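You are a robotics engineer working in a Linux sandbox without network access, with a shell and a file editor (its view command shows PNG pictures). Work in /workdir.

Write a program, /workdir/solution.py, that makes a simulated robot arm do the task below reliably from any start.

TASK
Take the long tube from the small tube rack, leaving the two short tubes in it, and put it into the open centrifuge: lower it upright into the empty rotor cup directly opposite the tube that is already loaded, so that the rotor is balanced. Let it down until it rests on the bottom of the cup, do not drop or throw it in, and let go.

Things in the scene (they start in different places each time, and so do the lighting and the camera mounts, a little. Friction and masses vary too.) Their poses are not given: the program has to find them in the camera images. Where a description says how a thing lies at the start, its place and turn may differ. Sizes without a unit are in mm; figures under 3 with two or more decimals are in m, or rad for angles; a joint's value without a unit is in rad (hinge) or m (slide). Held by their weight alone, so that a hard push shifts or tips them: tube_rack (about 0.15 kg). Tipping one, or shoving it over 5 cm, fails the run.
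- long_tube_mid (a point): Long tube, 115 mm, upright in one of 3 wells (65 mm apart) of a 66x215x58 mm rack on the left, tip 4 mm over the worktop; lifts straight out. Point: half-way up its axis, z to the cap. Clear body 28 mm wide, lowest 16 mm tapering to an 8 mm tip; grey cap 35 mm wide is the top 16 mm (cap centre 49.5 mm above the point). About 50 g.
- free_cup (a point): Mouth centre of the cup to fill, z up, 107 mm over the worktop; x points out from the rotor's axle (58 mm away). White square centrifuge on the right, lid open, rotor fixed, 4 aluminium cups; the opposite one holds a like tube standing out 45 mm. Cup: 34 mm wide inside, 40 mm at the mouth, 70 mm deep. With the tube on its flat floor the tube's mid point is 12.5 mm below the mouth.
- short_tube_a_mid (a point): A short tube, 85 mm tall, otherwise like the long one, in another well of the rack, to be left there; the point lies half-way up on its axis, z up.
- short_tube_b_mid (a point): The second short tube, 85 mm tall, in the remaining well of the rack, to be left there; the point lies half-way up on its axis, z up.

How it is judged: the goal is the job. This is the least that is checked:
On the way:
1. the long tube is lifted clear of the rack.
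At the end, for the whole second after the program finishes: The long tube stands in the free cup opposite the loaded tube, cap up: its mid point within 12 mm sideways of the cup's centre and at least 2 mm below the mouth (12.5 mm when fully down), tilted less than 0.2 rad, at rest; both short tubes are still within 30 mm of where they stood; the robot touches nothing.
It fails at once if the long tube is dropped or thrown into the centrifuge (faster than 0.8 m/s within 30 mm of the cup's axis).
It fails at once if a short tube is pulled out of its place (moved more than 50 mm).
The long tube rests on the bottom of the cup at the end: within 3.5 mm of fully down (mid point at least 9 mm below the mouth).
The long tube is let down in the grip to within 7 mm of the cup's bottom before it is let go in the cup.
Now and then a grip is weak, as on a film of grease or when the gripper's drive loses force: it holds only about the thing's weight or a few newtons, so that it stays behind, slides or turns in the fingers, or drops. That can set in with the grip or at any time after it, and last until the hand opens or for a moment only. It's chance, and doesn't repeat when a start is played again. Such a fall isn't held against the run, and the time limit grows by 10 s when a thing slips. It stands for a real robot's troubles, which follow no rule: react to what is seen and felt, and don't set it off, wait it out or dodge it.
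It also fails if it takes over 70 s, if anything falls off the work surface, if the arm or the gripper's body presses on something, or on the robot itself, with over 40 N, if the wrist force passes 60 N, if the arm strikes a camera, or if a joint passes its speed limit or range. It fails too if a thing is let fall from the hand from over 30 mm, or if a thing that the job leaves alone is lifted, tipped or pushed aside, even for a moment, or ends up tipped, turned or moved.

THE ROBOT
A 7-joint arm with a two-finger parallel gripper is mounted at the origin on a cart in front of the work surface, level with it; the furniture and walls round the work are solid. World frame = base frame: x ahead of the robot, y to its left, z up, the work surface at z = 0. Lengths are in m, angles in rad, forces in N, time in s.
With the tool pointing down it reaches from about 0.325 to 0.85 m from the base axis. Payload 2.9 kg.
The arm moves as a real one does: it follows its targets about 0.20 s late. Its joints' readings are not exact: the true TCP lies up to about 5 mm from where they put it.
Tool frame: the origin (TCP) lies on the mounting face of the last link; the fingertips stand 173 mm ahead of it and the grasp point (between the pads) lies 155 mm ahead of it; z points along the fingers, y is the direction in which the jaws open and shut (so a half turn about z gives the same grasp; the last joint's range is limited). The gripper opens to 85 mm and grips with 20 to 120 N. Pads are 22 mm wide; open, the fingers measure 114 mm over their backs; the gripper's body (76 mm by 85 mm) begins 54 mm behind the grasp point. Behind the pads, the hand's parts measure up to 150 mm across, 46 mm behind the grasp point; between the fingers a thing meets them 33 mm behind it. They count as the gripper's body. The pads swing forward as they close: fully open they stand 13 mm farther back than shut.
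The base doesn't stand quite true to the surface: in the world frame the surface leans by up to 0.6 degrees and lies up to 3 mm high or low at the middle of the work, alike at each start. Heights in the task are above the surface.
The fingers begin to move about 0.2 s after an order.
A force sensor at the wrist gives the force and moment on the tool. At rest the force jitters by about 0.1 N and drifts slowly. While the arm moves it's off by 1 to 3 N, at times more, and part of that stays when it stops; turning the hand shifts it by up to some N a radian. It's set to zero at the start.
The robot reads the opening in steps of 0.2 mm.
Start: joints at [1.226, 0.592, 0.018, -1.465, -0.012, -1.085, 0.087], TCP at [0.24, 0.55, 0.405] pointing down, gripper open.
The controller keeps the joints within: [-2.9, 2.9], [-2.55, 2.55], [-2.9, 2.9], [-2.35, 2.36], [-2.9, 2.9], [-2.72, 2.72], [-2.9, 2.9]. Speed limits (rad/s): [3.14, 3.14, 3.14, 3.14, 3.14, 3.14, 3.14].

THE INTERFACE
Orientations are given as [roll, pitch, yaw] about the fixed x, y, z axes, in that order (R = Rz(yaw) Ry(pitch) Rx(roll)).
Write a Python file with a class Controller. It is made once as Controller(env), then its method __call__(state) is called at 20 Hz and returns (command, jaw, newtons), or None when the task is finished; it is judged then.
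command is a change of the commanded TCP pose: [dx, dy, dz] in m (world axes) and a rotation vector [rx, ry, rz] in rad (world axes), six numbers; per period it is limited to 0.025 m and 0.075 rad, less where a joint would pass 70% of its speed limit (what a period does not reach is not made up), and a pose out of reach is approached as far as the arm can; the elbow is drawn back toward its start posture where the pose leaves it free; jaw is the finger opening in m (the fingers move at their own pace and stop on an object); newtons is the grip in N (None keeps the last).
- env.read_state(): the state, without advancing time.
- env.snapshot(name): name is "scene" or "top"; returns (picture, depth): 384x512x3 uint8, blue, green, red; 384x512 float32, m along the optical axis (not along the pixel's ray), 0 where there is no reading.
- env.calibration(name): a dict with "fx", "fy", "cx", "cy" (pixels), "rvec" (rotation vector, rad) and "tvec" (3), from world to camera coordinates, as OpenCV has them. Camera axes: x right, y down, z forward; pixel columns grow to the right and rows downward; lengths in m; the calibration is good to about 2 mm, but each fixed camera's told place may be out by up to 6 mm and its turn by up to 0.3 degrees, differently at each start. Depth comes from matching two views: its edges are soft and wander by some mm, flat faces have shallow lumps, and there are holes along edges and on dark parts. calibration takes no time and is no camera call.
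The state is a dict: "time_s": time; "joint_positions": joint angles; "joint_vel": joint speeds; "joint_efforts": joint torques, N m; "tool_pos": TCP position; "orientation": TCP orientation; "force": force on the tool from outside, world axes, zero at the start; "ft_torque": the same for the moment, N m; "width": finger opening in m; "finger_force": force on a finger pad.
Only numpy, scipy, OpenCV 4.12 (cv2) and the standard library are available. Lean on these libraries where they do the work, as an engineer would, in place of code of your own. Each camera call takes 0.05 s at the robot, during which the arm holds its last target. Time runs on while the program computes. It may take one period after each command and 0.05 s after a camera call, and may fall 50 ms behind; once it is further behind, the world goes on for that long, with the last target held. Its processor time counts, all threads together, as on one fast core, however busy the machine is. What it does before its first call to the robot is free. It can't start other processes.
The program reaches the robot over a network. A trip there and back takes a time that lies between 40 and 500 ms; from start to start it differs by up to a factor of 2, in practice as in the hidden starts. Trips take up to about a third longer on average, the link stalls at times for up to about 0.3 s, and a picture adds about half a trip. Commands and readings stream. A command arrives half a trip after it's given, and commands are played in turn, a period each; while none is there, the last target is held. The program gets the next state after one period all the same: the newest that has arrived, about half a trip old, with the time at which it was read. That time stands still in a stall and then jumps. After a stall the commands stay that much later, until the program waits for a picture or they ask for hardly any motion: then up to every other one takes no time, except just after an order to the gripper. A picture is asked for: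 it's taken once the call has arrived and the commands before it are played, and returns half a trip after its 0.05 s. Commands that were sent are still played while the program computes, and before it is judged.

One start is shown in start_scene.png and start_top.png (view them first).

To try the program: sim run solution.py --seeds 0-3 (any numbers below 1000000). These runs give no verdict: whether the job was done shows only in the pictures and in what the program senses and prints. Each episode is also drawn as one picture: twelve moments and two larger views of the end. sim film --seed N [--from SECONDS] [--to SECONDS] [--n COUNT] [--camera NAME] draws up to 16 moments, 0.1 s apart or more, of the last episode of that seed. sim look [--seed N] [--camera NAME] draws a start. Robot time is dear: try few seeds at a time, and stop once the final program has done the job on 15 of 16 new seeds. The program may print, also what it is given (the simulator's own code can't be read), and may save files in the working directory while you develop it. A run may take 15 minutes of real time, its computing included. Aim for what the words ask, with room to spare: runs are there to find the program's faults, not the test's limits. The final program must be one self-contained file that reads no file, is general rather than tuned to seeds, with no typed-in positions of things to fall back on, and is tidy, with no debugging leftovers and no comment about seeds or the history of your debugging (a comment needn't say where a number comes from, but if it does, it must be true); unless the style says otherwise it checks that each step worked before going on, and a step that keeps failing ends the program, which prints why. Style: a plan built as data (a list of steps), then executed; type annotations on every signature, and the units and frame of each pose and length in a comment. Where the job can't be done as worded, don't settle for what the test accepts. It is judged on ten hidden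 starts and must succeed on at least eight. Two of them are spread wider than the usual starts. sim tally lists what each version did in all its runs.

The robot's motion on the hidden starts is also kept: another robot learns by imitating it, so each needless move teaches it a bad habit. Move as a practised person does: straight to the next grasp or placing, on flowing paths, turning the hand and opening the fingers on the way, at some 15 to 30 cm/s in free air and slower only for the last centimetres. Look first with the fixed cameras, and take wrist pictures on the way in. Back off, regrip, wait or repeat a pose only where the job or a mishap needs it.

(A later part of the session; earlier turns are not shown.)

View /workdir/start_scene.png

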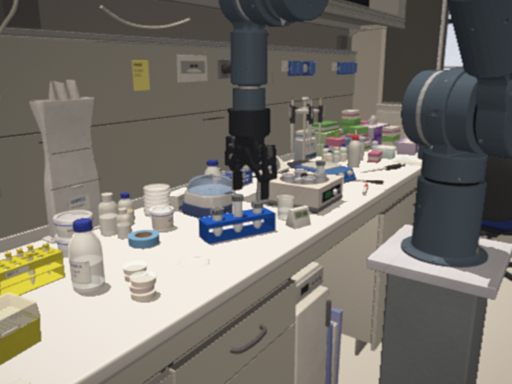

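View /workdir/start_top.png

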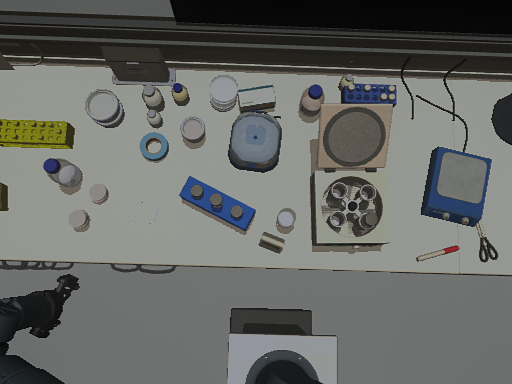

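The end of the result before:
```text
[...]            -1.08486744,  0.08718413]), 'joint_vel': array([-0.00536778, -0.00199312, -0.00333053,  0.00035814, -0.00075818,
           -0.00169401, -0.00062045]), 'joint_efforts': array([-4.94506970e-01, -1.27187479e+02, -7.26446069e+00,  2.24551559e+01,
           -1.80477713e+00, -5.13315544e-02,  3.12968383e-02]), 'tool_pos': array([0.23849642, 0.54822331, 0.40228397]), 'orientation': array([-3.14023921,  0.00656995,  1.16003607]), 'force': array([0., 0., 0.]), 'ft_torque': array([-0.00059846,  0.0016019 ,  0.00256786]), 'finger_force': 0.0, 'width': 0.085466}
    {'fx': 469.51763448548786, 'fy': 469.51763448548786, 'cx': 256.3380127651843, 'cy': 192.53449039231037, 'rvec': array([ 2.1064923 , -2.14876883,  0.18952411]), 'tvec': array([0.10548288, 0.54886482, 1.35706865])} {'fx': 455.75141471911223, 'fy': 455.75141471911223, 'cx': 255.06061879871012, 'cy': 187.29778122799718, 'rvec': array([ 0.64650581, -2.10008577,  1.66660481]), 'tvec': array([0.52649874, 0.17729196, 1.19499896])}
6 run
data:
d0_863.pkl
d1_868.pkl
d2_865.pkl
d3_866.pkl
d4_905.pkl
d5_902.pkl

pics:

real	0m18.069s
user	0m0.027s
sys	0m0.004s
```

```bash
cd /workdir; cat > viz.py <<'E'
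import numpy as np, pickle, glob, cv2
def cloud(dep,c):
    R=cv2.Rodrigues(np.array(c['rvec']))[0]; t=np.array(c['tvec'])
    v,u=np.mgrid[:384,:512]
    P=np.stack([(u-c['cx'])/c['fx']*dep,(v-c['cy'])/c['fy']*dep,dep],-1)
    return (P-t)@R
if __name__=='__main__':
  rows=[];rows2=[]
  for f in sorted(glob.glob('data/d*.pkl')):
    d=pickle.load(open(f,'rb'))
    for n in('top','scene'):
        c=d[n+'_cal'];R=cv2.Rodrigues(c['rvec'])[0];print(n,-R.T@c['tvec'])
    im,dep=d['top'][0]
    W=cloud(dep,d['top_cal'])
    h=cv2.applyColorMap(np.clip(W[...,2]/0.17*255,0,255).astype('u1'),cv2.COLORMAP_TURBO);h[dep==0]=0
    s=np.s_[90:280,140:430]
    rows.append(cv2.resize(np.hstack([im[s],h[s]]),None,fx=3,fy=3,interpolation=cv2.INTER_NEAREST))
    im,dep=d['scene'][0]
    W=cloud(dep,d['scene_cal'])
    h=cv2.applyColorMap(np.clip(W[...,2]/0.17*255,0,255).astype('u1'),cv2.COLORMAP_TURBO);h[dep==0]=0
    s=np.s_[130:270,170:380]
    rows2.append(cv2.resize(np.hstack([im[s],h[s]]),None,fx=4,fy=4,interpolation=cv2.INTER_NEAREST))
  cv2.imwrite('a.png',np.vstack(rows[:3]));cv2.imwrite('b.png',np.vstack(rows[3:6]));cv2.imwrite('c.png',np.vstack(rows2[:3]))
E
python3 viz.py
```

View /workdir/a.png

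View /workdir/b.png

View /workdir/c.png

```text
top [0.31099081 0.09011726 1.43539844]
scene [-0.2251404   1.19347438  0.45344099]
top [0.32465294 0.09773524 1.40652268]
scene [-0.20431785  1.21217833  0.44753087]
top [0.32488699 0.10841127 1.41104048]
scene [-0.22049508  1.19380216  0.44483921]
top [0.32622947 0.08970765 1.43027917]
scene [-0.21557766  1.20513669  0.45772092]
top [0.30132296 0.09604034 1.43317664]
scene [-0.21358935  1.22145772  0.44617989]
top [0.32683523 0.09595299 1.40310965]
scene [-0.20906329  1.2159092   0.46920889]
```

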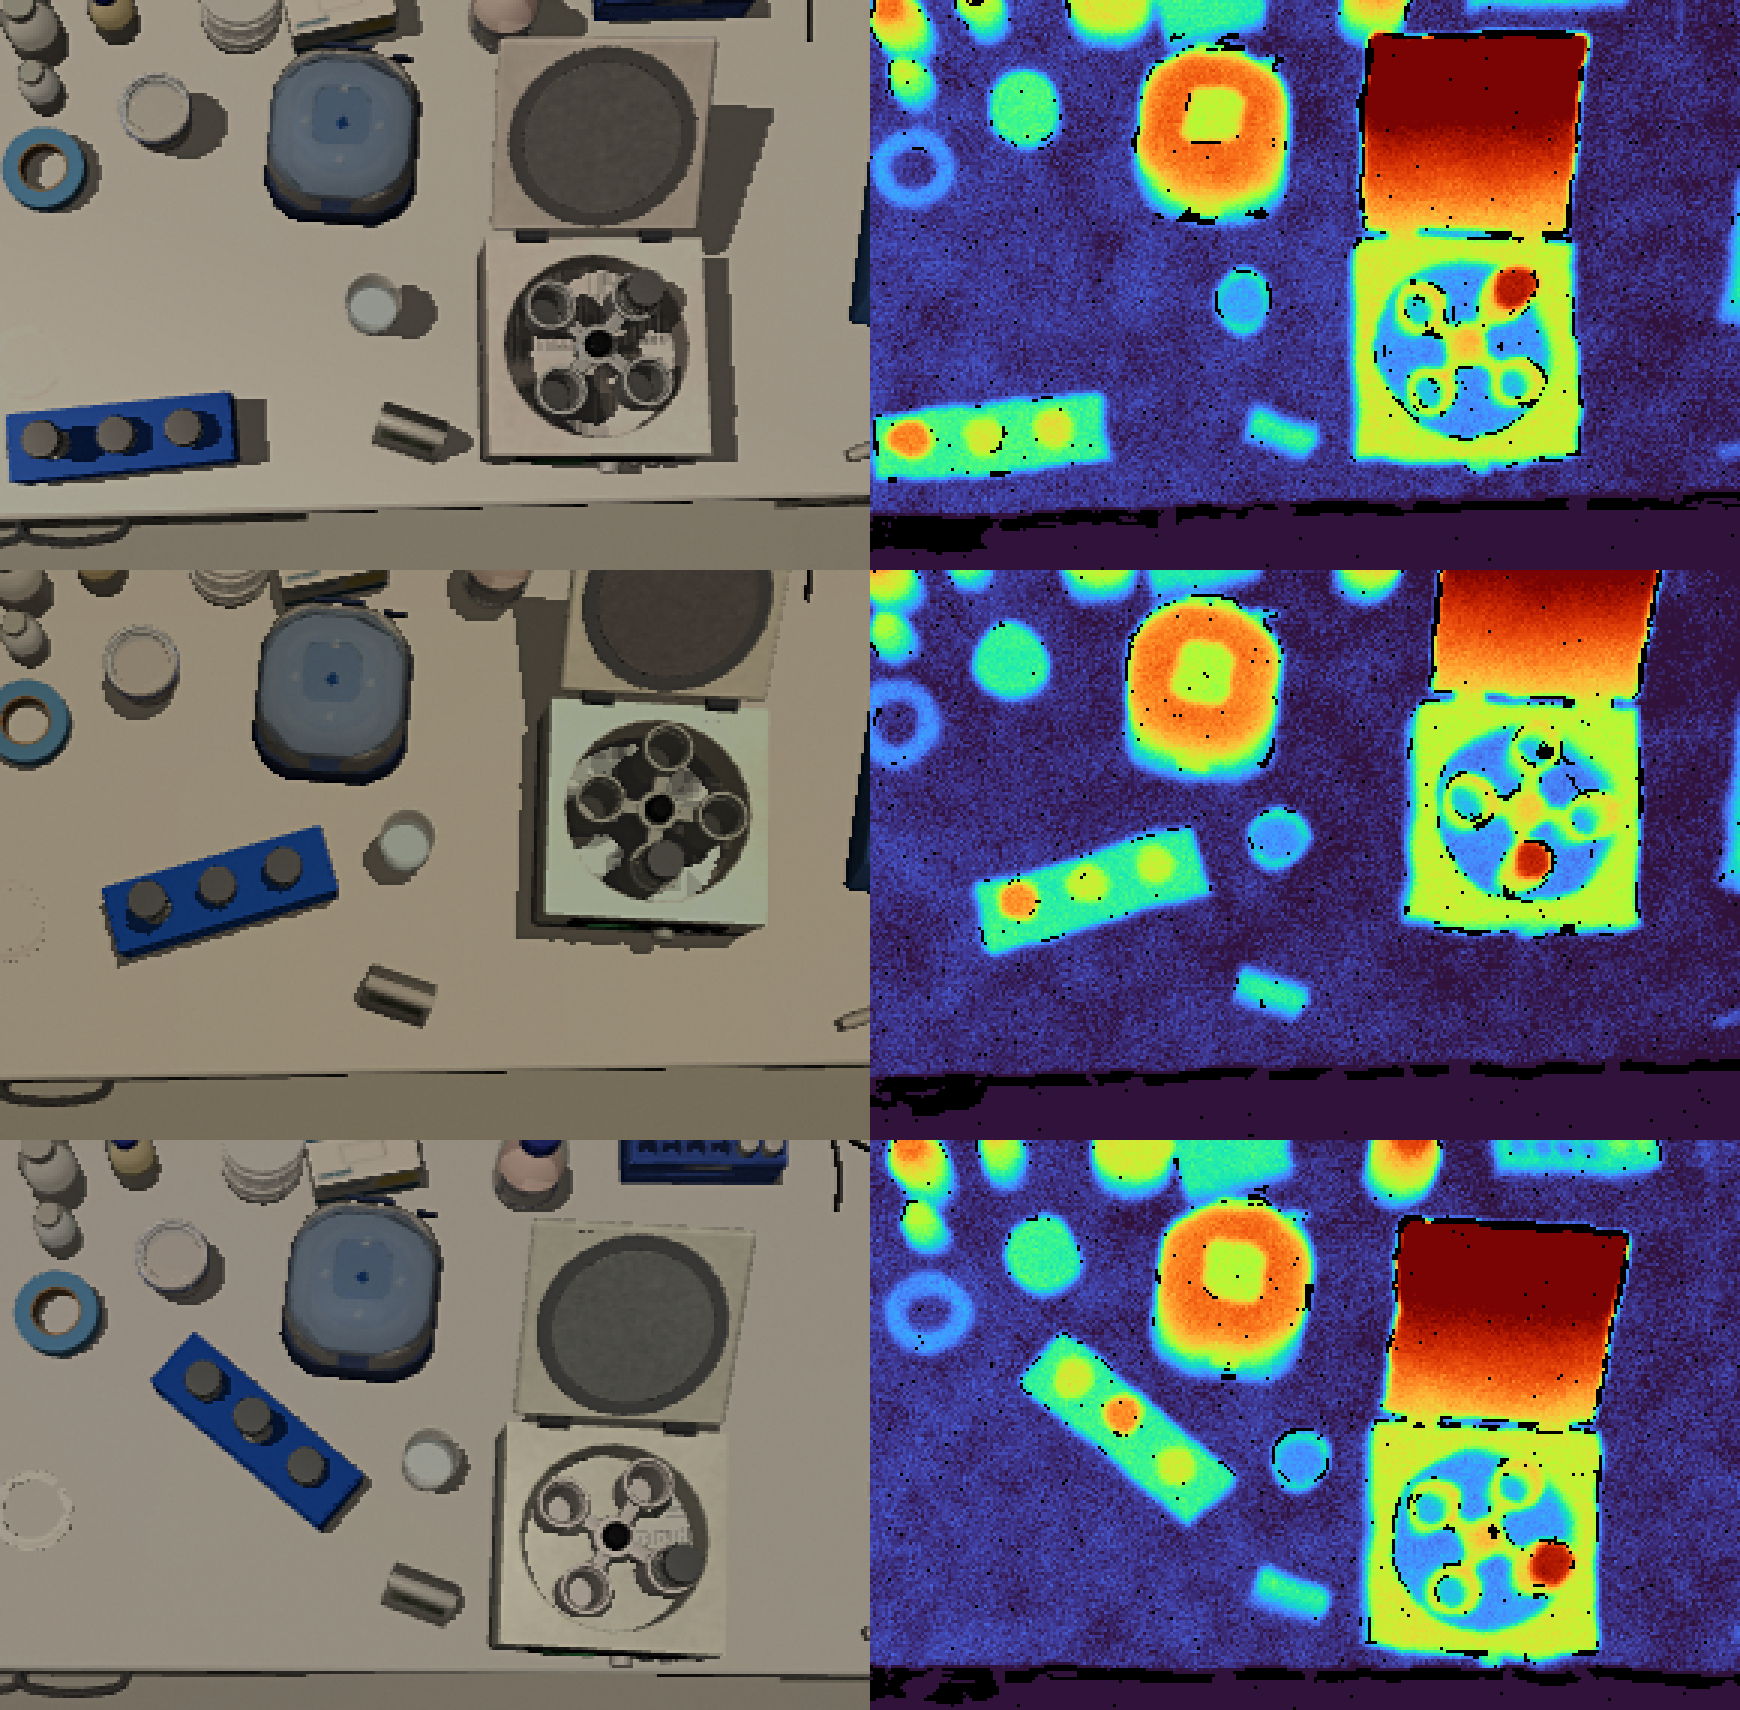

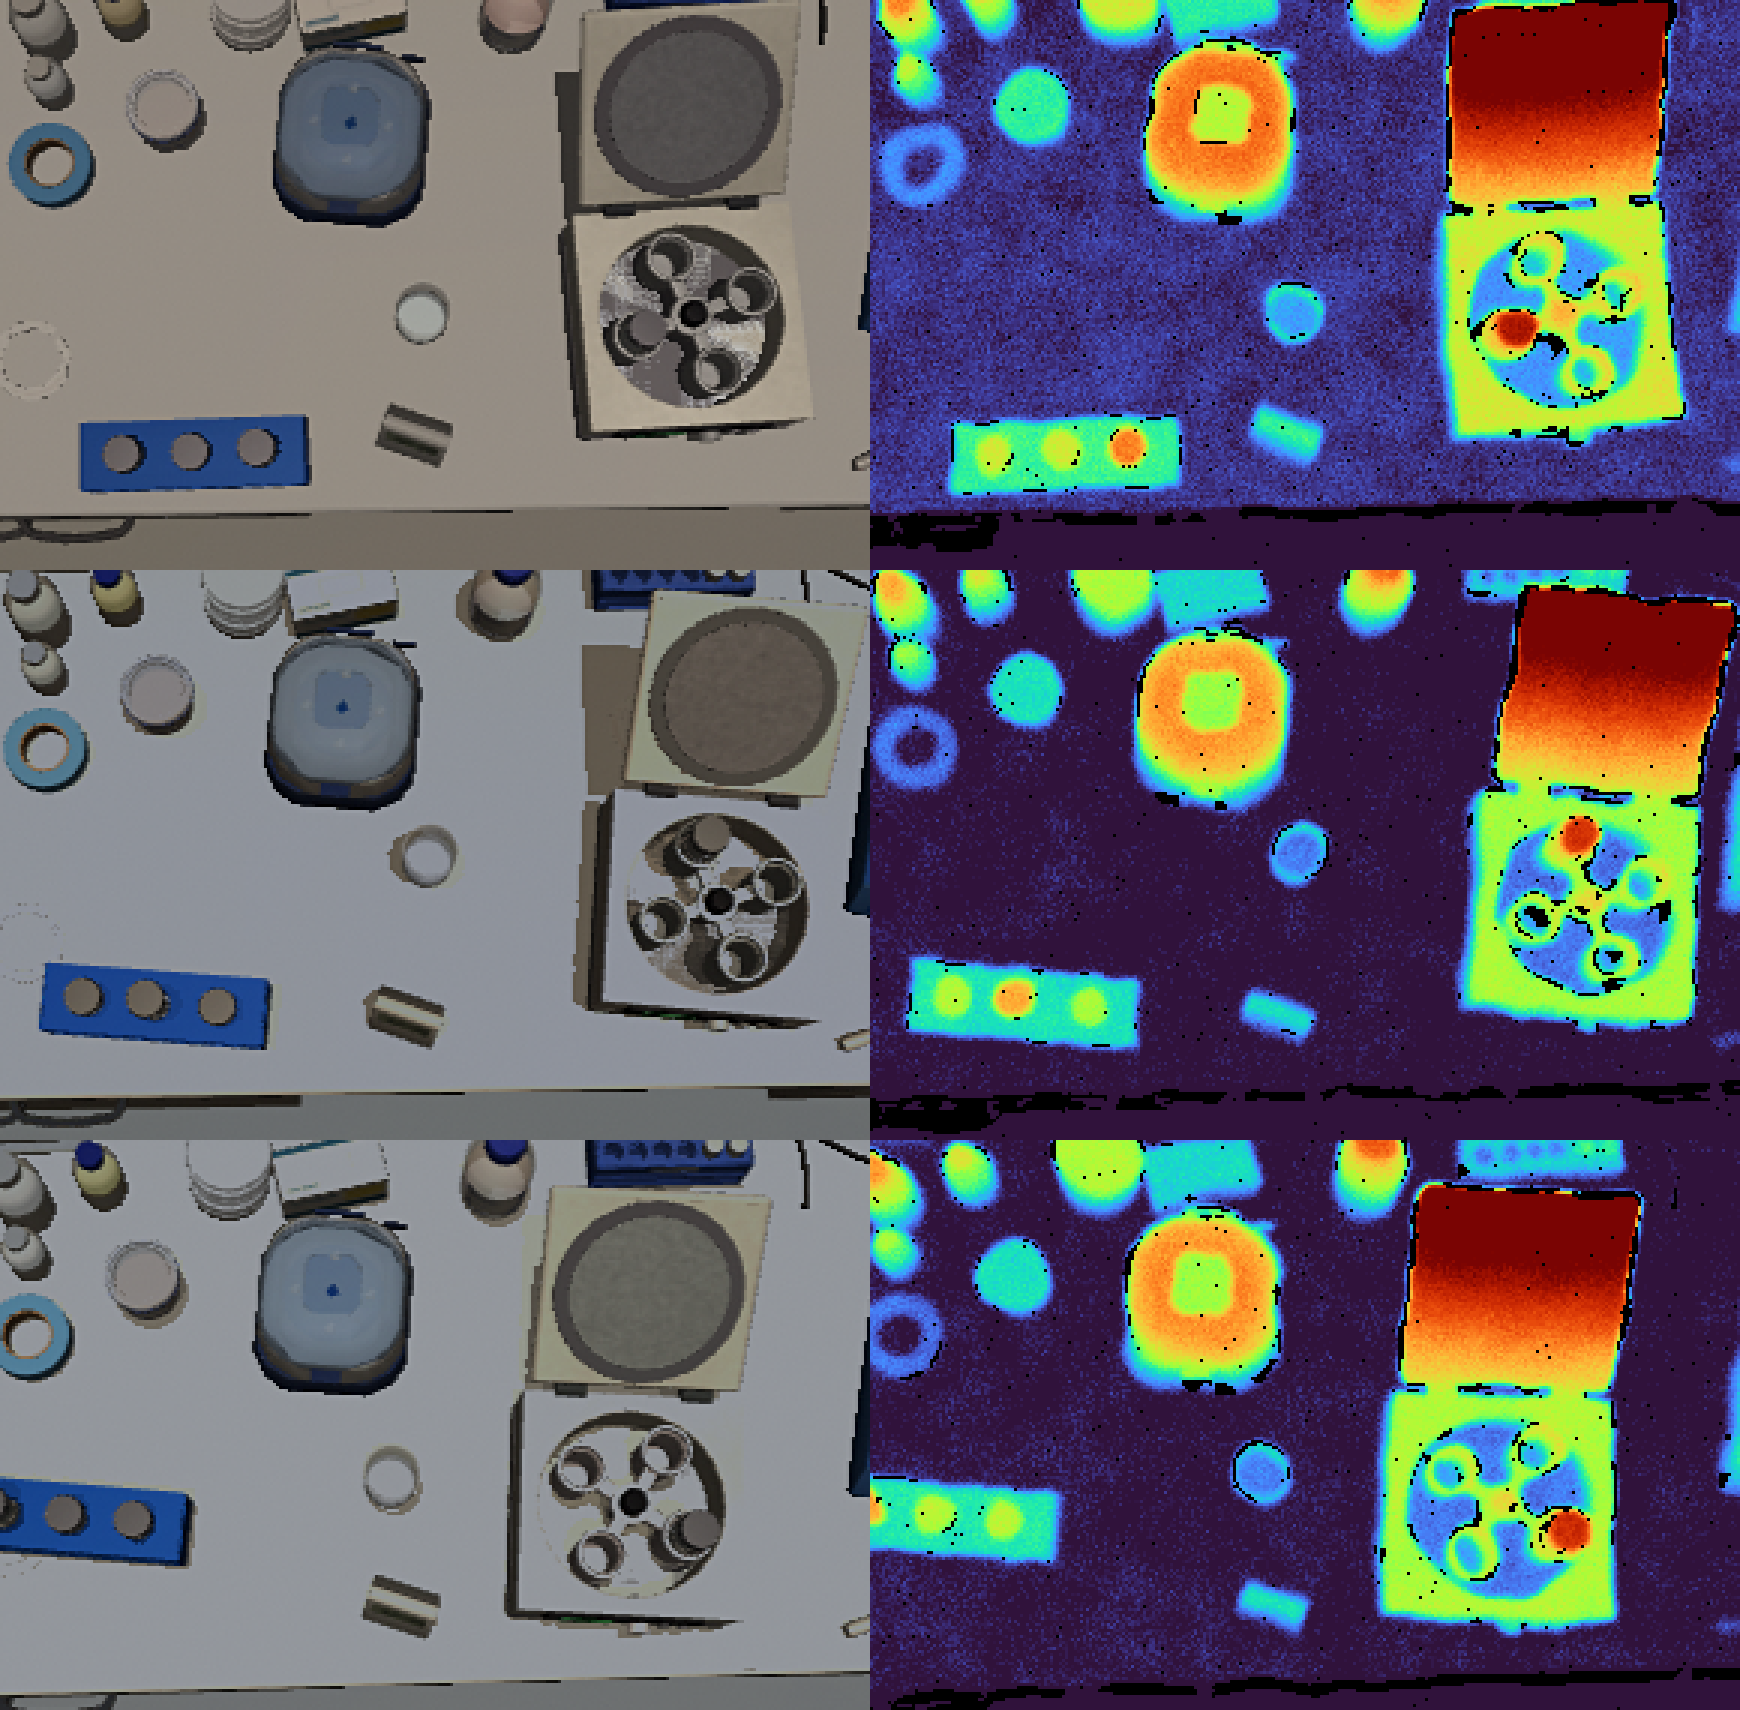

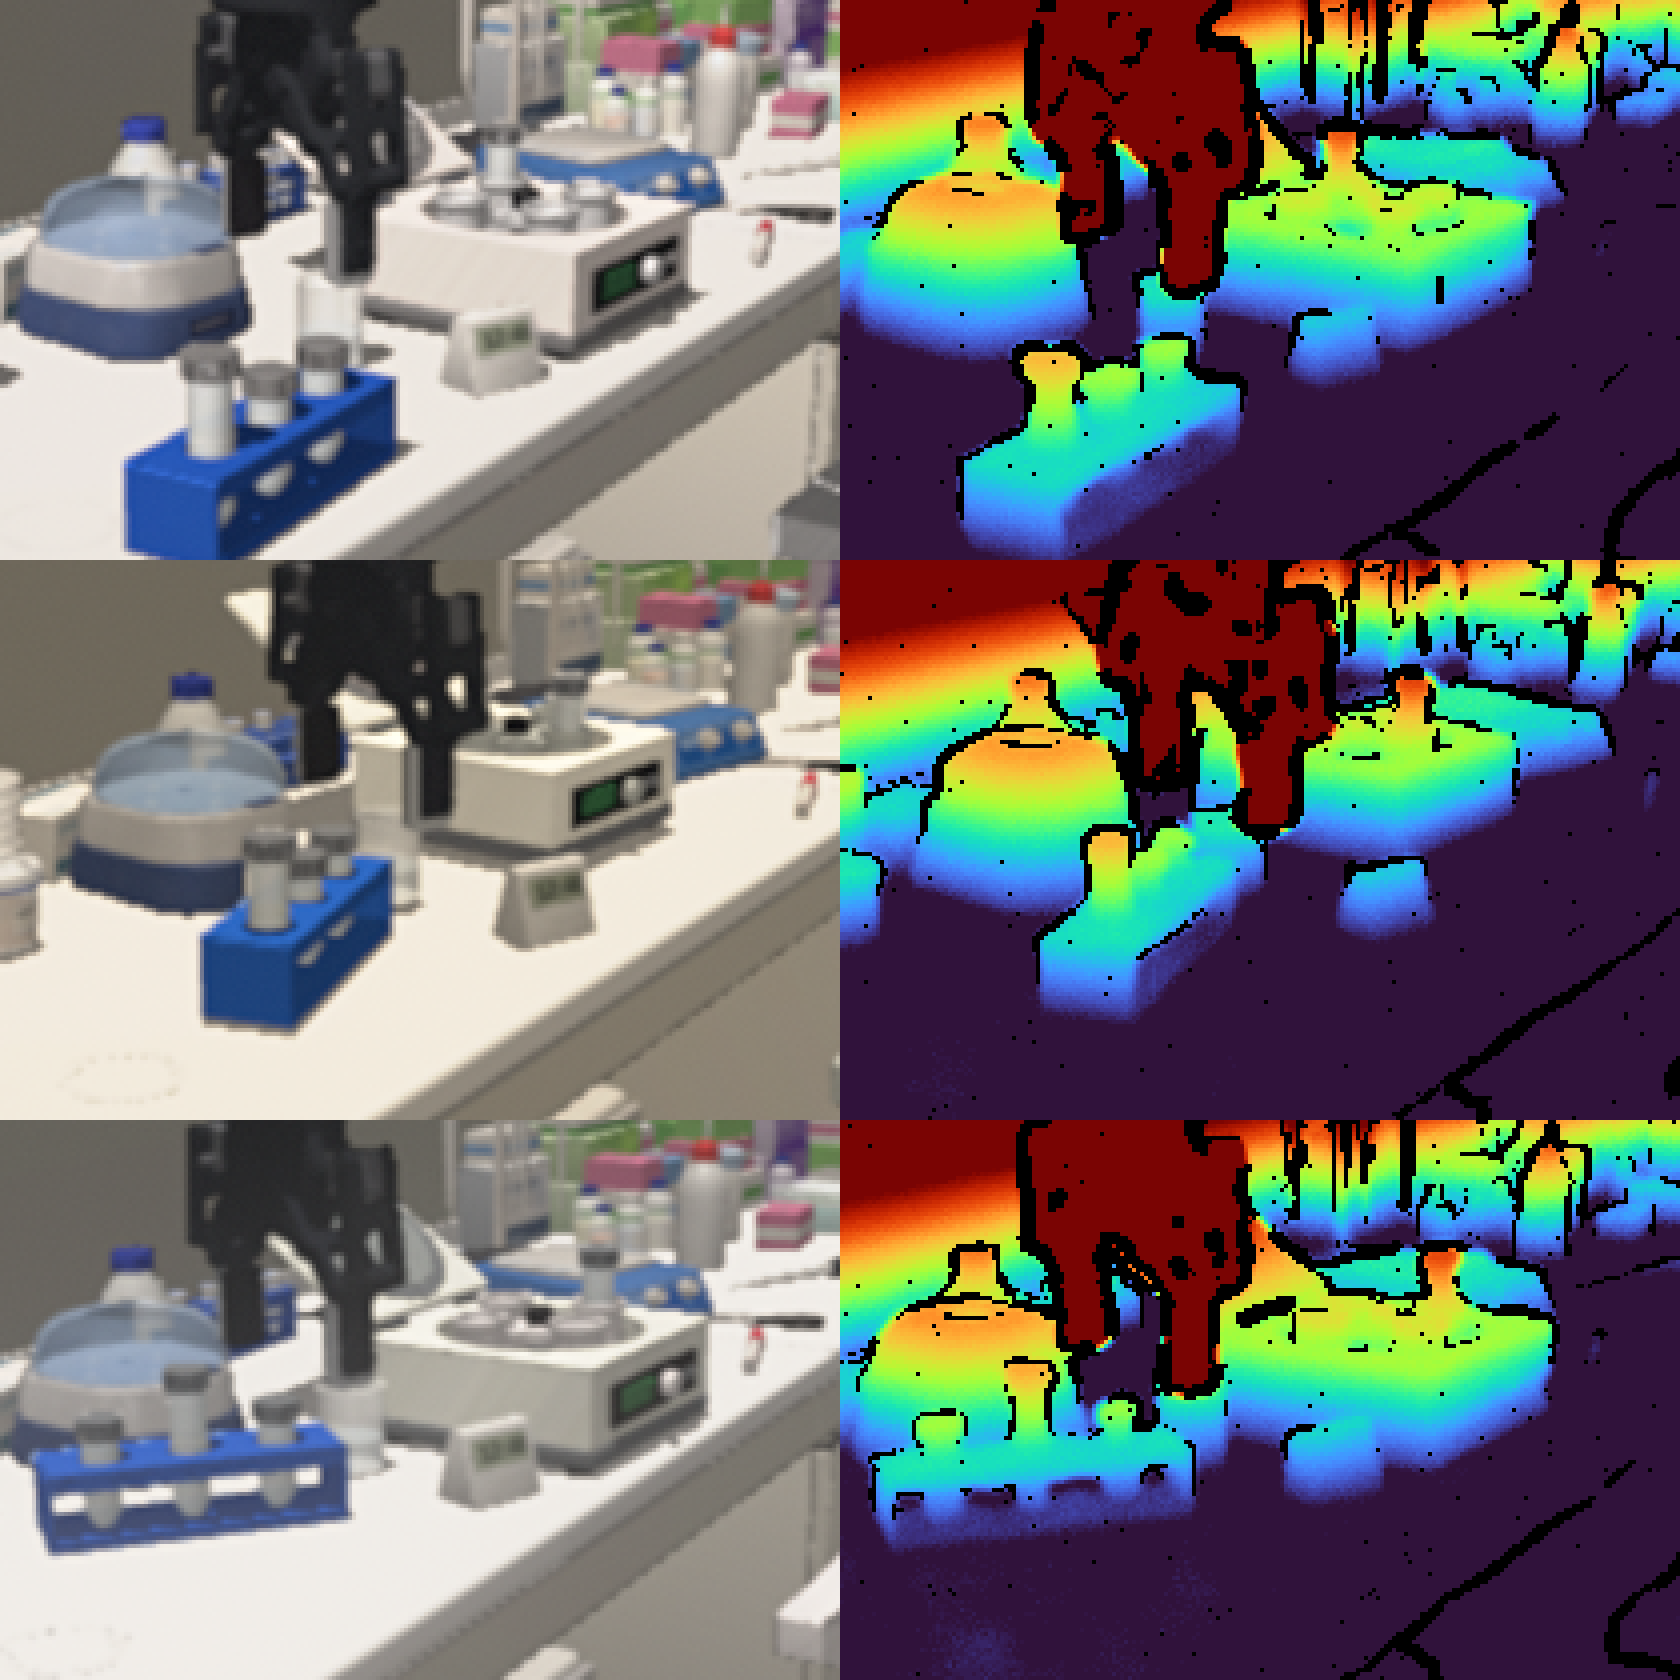

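```bash
cd /workdir; cat > v2.py <<'E'
from viz import *
from scipy import ndimage as ndi
def proj(P,c):
    R=cv2.Rodrigues(np.array(c['rvec']))[0];Q=P@R.T+c['tvec']
    return np.stack([Q[...,0]/Q[...,2]*c['fx']+c['cx'],Q[...,1]/Q[...,2]*c['fy']+c['cy']],-1)
T=[];T2=[]
for f in sorted(glob.glob('data/d*.pkl')):
    d=pickle.load(open(f,'rb'));c=d['top_cal']
    im,dep=d['top'][0]
    print('rep diff',np.std(im.astype(float)-d['top'][1][0]), np.median(np.abs(dep-d['top'][1][1])))
    for n in('scene','top'):
      W=cloud(d[n][0][1],d[n+'_cal'])
      m=(abs(W[...,2])<.025)&(W[...,0]>.35)&(W[...,0]<.85)&(abs(W[...,1])<.6)
      P=W[m];A=np.c_[P[:,0]-.5,P[:,1],np.ones(len(P))];k=np.ones(len(P),bool)
      for _ in range(5):
        p=np.linalg.lstsq(A[k],P[k,2],rcond=None)[0];r=P[:,2]-A@p;k=abs(r)<2.5*r[k].std()
      print(n,'plane',p.round(4),r[k].std().round(4))
    H=W[...,2]-((W[...,0]-.5)*p[0]+W[...,1]*p[1]+p[2])
    lab,n=ndi.label((H>.138)&(H<.3)&(dep>0)&(W[...,0]>.3)&(W[...,0]<.75)&(W[...,1]<0.05)&(W[...,1]>-.45))
    for i in range(1,n+1):
        m=lab==i
        if 60<m.sum()<200: cap=W[m].mean(0);print(cap,m.sum(),np.median(H[m]))
    m=(H>.085)&(H<.105)&(np.hypot(W[...,0]-cap[0],W[...,1]-cap[1])<.2)&(dep>0)
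    lab,n=ndi.label(m);m=lab==np.argmax(np.bincount(lab[m]));print('deck',np.median(H[m]))
    ce=(W[m].max(0)+W[m].min(0))/2;print(ce)
    g=np.linspace(.14,-.14,560);X,Y=np.meshgrid(g,g,indexing='ij')
    uv=proj(np.stack([X+ce[0],Y+ce[1],X*0+.107+p[2]],-1),c).astype('f4')
    T.append(cv2.remap(im,uv[...,0],uv[...,1],cv2.INTER_CUBIC))
    hh=cv2.applyColorMap(np.clip((H-.03)/0.13*255,0,255).astype('u1'),cv2.COLORMAP_TURBO)
    T2.append(cv2.remap(hh,uv[...,0],uv[...,1],cv2.INTER_NEAREST))
cv2.imwrite('a.png',np.vstack([np.hstack(T[:3]),np.hstack(T[3:6]),np.hstack(T2[3:6])]))
E
python3 v2.py
```

View /workdir/a.png

```text
rep diff 0.907904643108799 0.003655076
scene plane [-0.0014  0.007  -0.005 ] 0.0027
top plane [-0.0001  0.0058  0.007 ] 0.0034
[ 0.53761706 -0.17374317  0.15579272] 122 0.15038875079095565
deck 0.09014733968601901
[ 0.50844564 -0.13654646  0.10107208]
rep diff 0.9073708150012324 0.0035812259
scene plane [ 0.0024  0.0082 -0.0057] 0.002
top plane [-0.0025  0.006   0.0047] 0.0033
[ 0.52191001 -0.18796901  0.15173845] 87 0.14921178777921723
deck 0.08965935891215494
[ 0.58978667 -0.19769221  0.09790596]
rep diff 0.9636103900478561 0.0035285354
scene plane [-0.0014  0.0076 -0.0028] 0.002
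top plane [-0.0021  0.0032  0.0072] 0.0033
[ 0.43890938 -0.18507312  0.15616515] 124 0.15016662530874147
deck 0.08997232259707197
[ 0.47779052 -0.13980661  0.10147964]
rep diff 1.1006515879279755 0.0035888255
scene plane [0.0018 0.0002 0.0047] 0.0019
top plane [-0.0033 -0.0007  0.0076] 0.0033
[ 0.50149635 -0.17270823  0.15784157] 98 0.15064248608850095
deck 0.09003604950095953
[ 0.52903174 -0.20203391  0.10252538]
rep diff 1.135563727379877 0.0036862195
scene plane [-0.0015  0.0029  0.0026] 0.0024
top plane [-0.0028  0.0025 -0.0024] 0.0035
[ 0.56805905 -0.24132047  0.14648943] 95 0.1502867653800832
deck 0.09026990832724209
[ 0.5325493  -0.26093099  0.09152733]
rep diff 0.868601240685099 0.0034860969
scene plane [0.0005 0.0038 0.003 ] 0.0022
top plane [-0.0046  0.0039 -0.0004] 0.0033
[ 0.46191775 -0.22143808  0.14877386] 118 0.15023127479453616
deck 0.09026015616998592
[ 0.49806155 -0.1739515   0.09364884]
```

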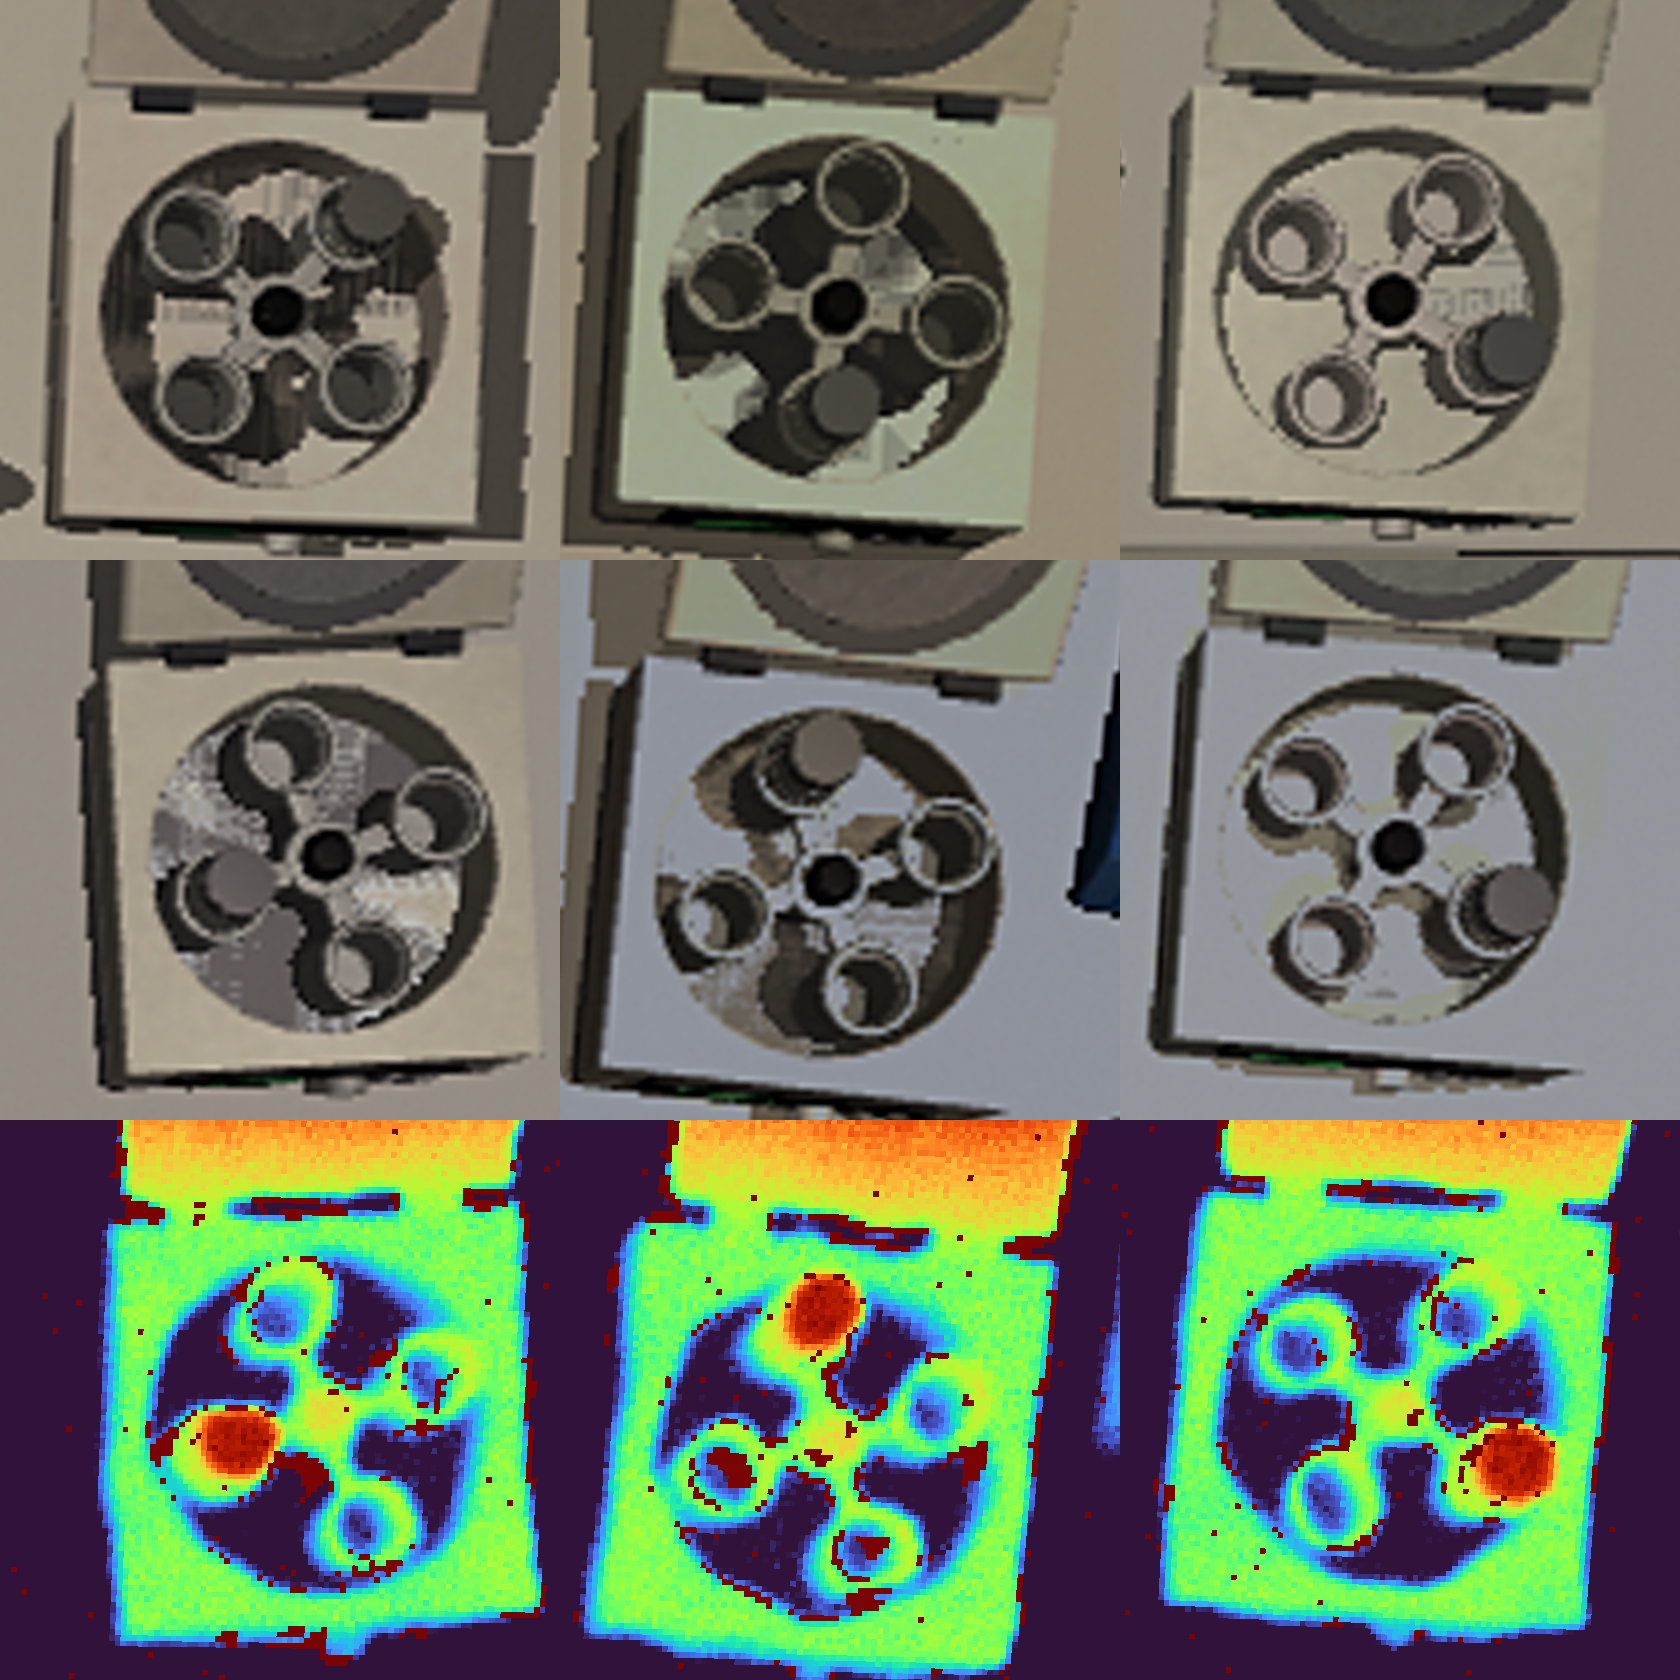

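```bash
cd /workdir; cat > percep.py <<'E'
from __future__ import annotations
from dataclasses import dataclass
from typing import Any, Callable, Generator
import cv2
import numpy as np
from scipy import ndimage, optimize
from scipy.spatial.transform import Rotation

Array = np.ndarray
UP = np.array([0.0, 0.0, 1.0])
TUBE_LENGTH = 0.115
CAP_RADIUS = 0.0175
CAP_HEIGHT = 0.016
BODY_RADIUS = 0.014
RACK_HEIGHT = 0.058
RACK_SIZE = (0.066, 0.215)
RACKED_TOP = 0.119
MOUTH_HEIGHT = 0.107
CUP_DEPTH = 0.070
SEATED_TOP = 0.152
DECK_HEIGHT = 0.090
ROTOR_RADIUS = 0.058
RIM_RADIUS = 0.0215
HUB_HEIGHT=0.116

class StepFailed(Exception):
    pass

def ring(radius: float, count: int = 48) -> Array:
    a = np.linspace(0, 2 * np.pi, count, endpoint=False)
    return radius * np.stack([np.cos(a), np.sin(a), 0 * a], -1)

def blobs(mask: Array, least: int) -> list[Array]:
    labels, _ = ndimage.label(mask)
    sizes = np.bincount(labels.ravel())
    return [labels == i for i in np.flatnonzero(sizes >= least) if i]

class View:
    def __init__(self, picture, depth, cal):
        self.colour = picture.astype(np.float32)
        self.grey = self.colour.mean(-1)
        self.focal = np.array([cal["fx"], cal["fy"]]); self.centre = np.array([cal["cx"], cal["cy"]])
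        self.rot = Rotation.from_rotvec(np.ravel(cal["rvec"])).as_matrix()
        self.eye = -self.rot.T @ np.ravel(cal["tvec"])
        rows, cols = np.indices(depth.shape)
        self.rays = np.dstack([(np.dstack([cols, rows]) - self.centre) / self.focal, np.ones(depth.shape)]) @ self.rot
        self.points = self.eye + self.rays * np.where(depth > 0, depth, np.nan)[..., None]
        x, y, z = np.moveaxis(self.points, -1, 0)
        self.near = (np.hypot(x, y) < 0.85) & (x > 0.25)
        flat = self.points[self.near & (abs(z) < 0.025)][::5]
        terms = np.c_[flat[:, :2], np.ones(len(flat))]
        keep = np.ones(len(flat), bool)
        for _ in range(5):
            self.plane = np.linalg.lstsq(terms[keep], flat[keep, 2], rcond=None)[0]
            miss = flat[:, 2] - terms @ self.plane
            keep = abs(miss) < 2.5 * miss[keep].std()
        self.height = z - self.points[..., :2] @ self.plane[:2] - self.plane[2]
    def at_height(self, xy, height):
        return np.array([xy[0], xy[1], self.plane @ [xy[0], xy[1], 1] + height])
    def project(self, points):
        local = (points - self.eye) @ self.rot.T
        return local[..., :2] / local[..., 2:] * self.focal + self.centre
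    def sample(self, image, points):
        px = self.project(points).astype(np.float32).reshape(-1, points.shape[-2], 2)
        out = cv2.remap(image, px, None, cv2.INTER_CUBIC, borderMode=cv2.BORDER_REPLICATE)
        return out.reshape(points.shape[:-1] + image.shape[2:])

def grid(*axes):
    return np.stack(np.meshgrid(*axes, indexing="ij"), -1).reshape(-1, len(axes))

def fit_cap(top, guess):
    span = np.arange(-0.007, 0.00701, 0.0005)
    centres = guess + grid(span, span, [0.0])
    inner, outer = (top.sample(top.colour, centres[:, None] + ring(CAP_RADIUS + d)) for d in (-0.002, 0.002))
    own = np.median(top.sample(top.colour, guess + ring(0.006)), axis=0)
    unlike = lambda c: np.minimum(np.linalg.norm(c - own, axis=-1), 40)
    return centres[np.argmax((unlike(outer) - unlike(inner)).mean(-1))]

def cap_tops(top, height):
    found = []
    for blob in blobs(top.near & (top.height > height - 0.014), 40):
        if blob.sum()>400: continue
        pts = top.points[blob]
        _, radius = cv2.minEnclosingCircle(pts[:, :2].astype(np.float32))
        if 0.010 < radius < 0.028 and abs(np.median(top.height[blob]) - height) < 0.009:
            found.append(top.at_height(pts.mean(0), height))
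    return found

def find_racked(top):
    best=[]
    for cap in cap_tops(top, RACKED_TOP):
        around = top.sample(top.height.astype(np.float32), top.at_height(cap, RACK_HEIGHT) + ring(0.029))
        b,g,r=top.sample(top.colour, top.at_height(cap, RACK_HEIGHT) + ring(0.028)).T
        best.append((np.mean(b>1.5*r+5),np.mean(abs(around-RACK_HEIGHT)<.012),cap))
    print([(round(a,2),round(b,2)) for a,b,_ in best])
    return fit_cap(top,max(best,key=lambda b:b[0]+b[1])[2])

def find_rotor(top):
    out=[]
    for cap in cap_tops(top, SEATED_TOP):
        cap=fit_cap(top,cap)
        angles=np.linspace(0,2*np.pi,120,endpoint=False)
        hubs=top.at_height(cap,HUB_HEIGHT)+ring(ROTOR_RADIUS,120)
        dark=top.sample(top.grey,hubs[:,None]+np.vstack([ring(.003,6),ring(.009,12)])).mean(-1)
        light=top.sample(top.grey,hubs[:,None]+ring(.017,18)).mean(-1)
        k=np.argmax((light-dark)/(light+dark+10))
        z=top.at_height(cap,MOUTH_HEIGHT)[2]
        def cups(p):
            a=p[:,2:]+np.array([-1,0,1])*np.pi/2
            return np.stack([p[:,:1]+ROTOR_RADIUS*np.cos(a),p[:,1:2]+ROTOR_RADIUS*np.sin(a),0*a+z],-1)
        def score(p,R=RIM_RADIUS):
            c=cups(p)[:,:,None]
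            i,m,o=(top.sample(top.grey,c+ring(R+d,32)) for d in(-.0035,0,.0035))
            return (m-(i+o)/2).mean((1,2))
        p=np.array([*hubs[k,:2],angles[k]])
        for step in (.002,.0007,.00025):
            s=np.arange(-3,4)*step
            c=p+grid(s,s,s/ROTOR_RADIUS);sc=score(c);p=c[np.argmax(sc)]
        deck=top.sample(top.height.astype('f4'),top.at_height(p,DECK_HEIGHT)+ring(.095))
        print('rotor',p.round(4),sc.max().round(1),(hubs[k,:2]-p[:2]).round(4),((light-dark)/(light+dark+10))[k].round(2),np.mean(abs(deck-DECK_HEIGHT)<.01),
          'cap off',(cap[:2]-p[:2]+ROTOR_RADIUS*np.array([np.cos(p[2]),np.sin(p[2])])).round(4),[score(p[None],r)[0].round(1) for r in(.0205,.021,.0215,.022,.0225)])
        out.append((sc.max(),cups(p[None])[0],cap))
    return max(out,key=lambda o:o[0])
if __name__=='__main__':
    import glob,pickle,time
    T=[];T2=[]
    for f in sorted(glob.glob('data/d*.pkl')):
        d=pickle.load(open(f,'rb'));t=time.process_time()
        v=View(*d['top'][0],d['top_cal']);cap=find_racked(v);_,cups,lc=find_rotor(v);print(cap,time.process_time()-t)
        for L,ce,cs,half in((T,cups[[0,2]].mean(0),[(c,RIM_RADIUS) for c in cups],.1),(T2,cap,[(cap,CAP_RADIUS)],.05)):
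            g=np.linspace(half,-half,300);P=ce+grid(g,g,[0.]).reshape(300,300,3)
            im=np.clip(v.sample(v.colour,P)*1.4,0,255).astype('u1')
            for c,r in cs:
                for q in c+ring(r,24): cv2.circle(im,tuple(int(round(x)) for x in((half-(q-ce)[[1,0]])/(2*half)*299)),1,(0,0,255),-1)
            L.append(im)
    cv2.imwrite('a.png',np.vstack([np.hstack(T),np.hstack(T2)]))
E
python3 percep.py
```

View /workdir/a.png

```text
[(np.float64(0.15), np.float64(0.12)), (np.float64(0.81), np.float64(0.71))]
rotor [ 0.4938 -0.1364  2.4264] 58.0 [-0.0013 -0.0013] 0.74 0.875 cap off [-0.      0.0002] [np.float32(33.3), np.float32(48.5), np.float32(58.0), np.float32(59.7), np.float32(53.3)]
[0.4171359  0.39099961 0.12837045] 0.05129710899999995
[(np.float64(0.81), np.float64(0.73))]
rotor [ 0.5786 -0.2     6.1181] 57.5 [0.001 0.003] 0.63 0.8541666666666666 cap off [ 0.0005 -0.0005] [np.float32(39.9), np.float32(52.2), np.float32(57.5), np.float32(54.5), np.float32(43.7)]
[0.49921014 0.2806581  0.12538746] 0.05134691899999999
[(np.float64(0.15), np.float64(0.19)), (np.float64(0.92), np.float64(0.67))]
rotor [ 0.469  -0.1371  1.0228] 55.4 [-0.0038  0.0018] 0.83 0.8958333333333334 cap off [ 0.0001 -0.0004] [np.float32(31.5), np.float32(46.9), np.float32(55.4), np.float32(54.8), np.float32(45.1)]
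[0.57880883 0.2019654  0.12671565] 0.049142515
[(np.float64(0.17), np.float64(0.12)), (np.float64(1.0), np.float64(0.81))]
rotor [ 0.5222 -0.2279  5.0653] 54.5 [-0.0018 -0.001 ] 0.44 0.8958333333333334 cap off [ 0.0004 -0.0002] [np.float32(33.4), np.float32(47.2), np.float32(54.5), np.float32(53.3), np.float32(44.1)]
[0.40014823 0.18652863 0.12685353] 0.045507439999999955
[(np.float64(0.15), np.float64(0.17)), (np.float64(0.98), np.float64(0.67))]
rotor [ 0.5136 -0.2601  3.4347] 68.5 [-0.0018  0.0047] 0.79 0.8333333333333334 cap off [-0.0005  0.    ] [np.float32(42.4), np.float32(59.1), np.float32(68.5), np.float32(68.2), np.float32(58.5)]
[0.42928668 0.28933288 0.11756774] 0.04638040099999996
[(np.float64(0.77), np.float64(0.67))]
rotor [ 0.4959 -0.1752  0.9601] 52.4 [-0.0045  0.003 ] 0.77 0.8541666666666666 cap off [-0.0002  0.0002] [np.float32(28.9), np.float32(43.6), np.float32(52.4), np.float32(52.8), np.float32(45.1)]
[0.51125482 0.42416955 0.12012554] 0.04470602900000009
```

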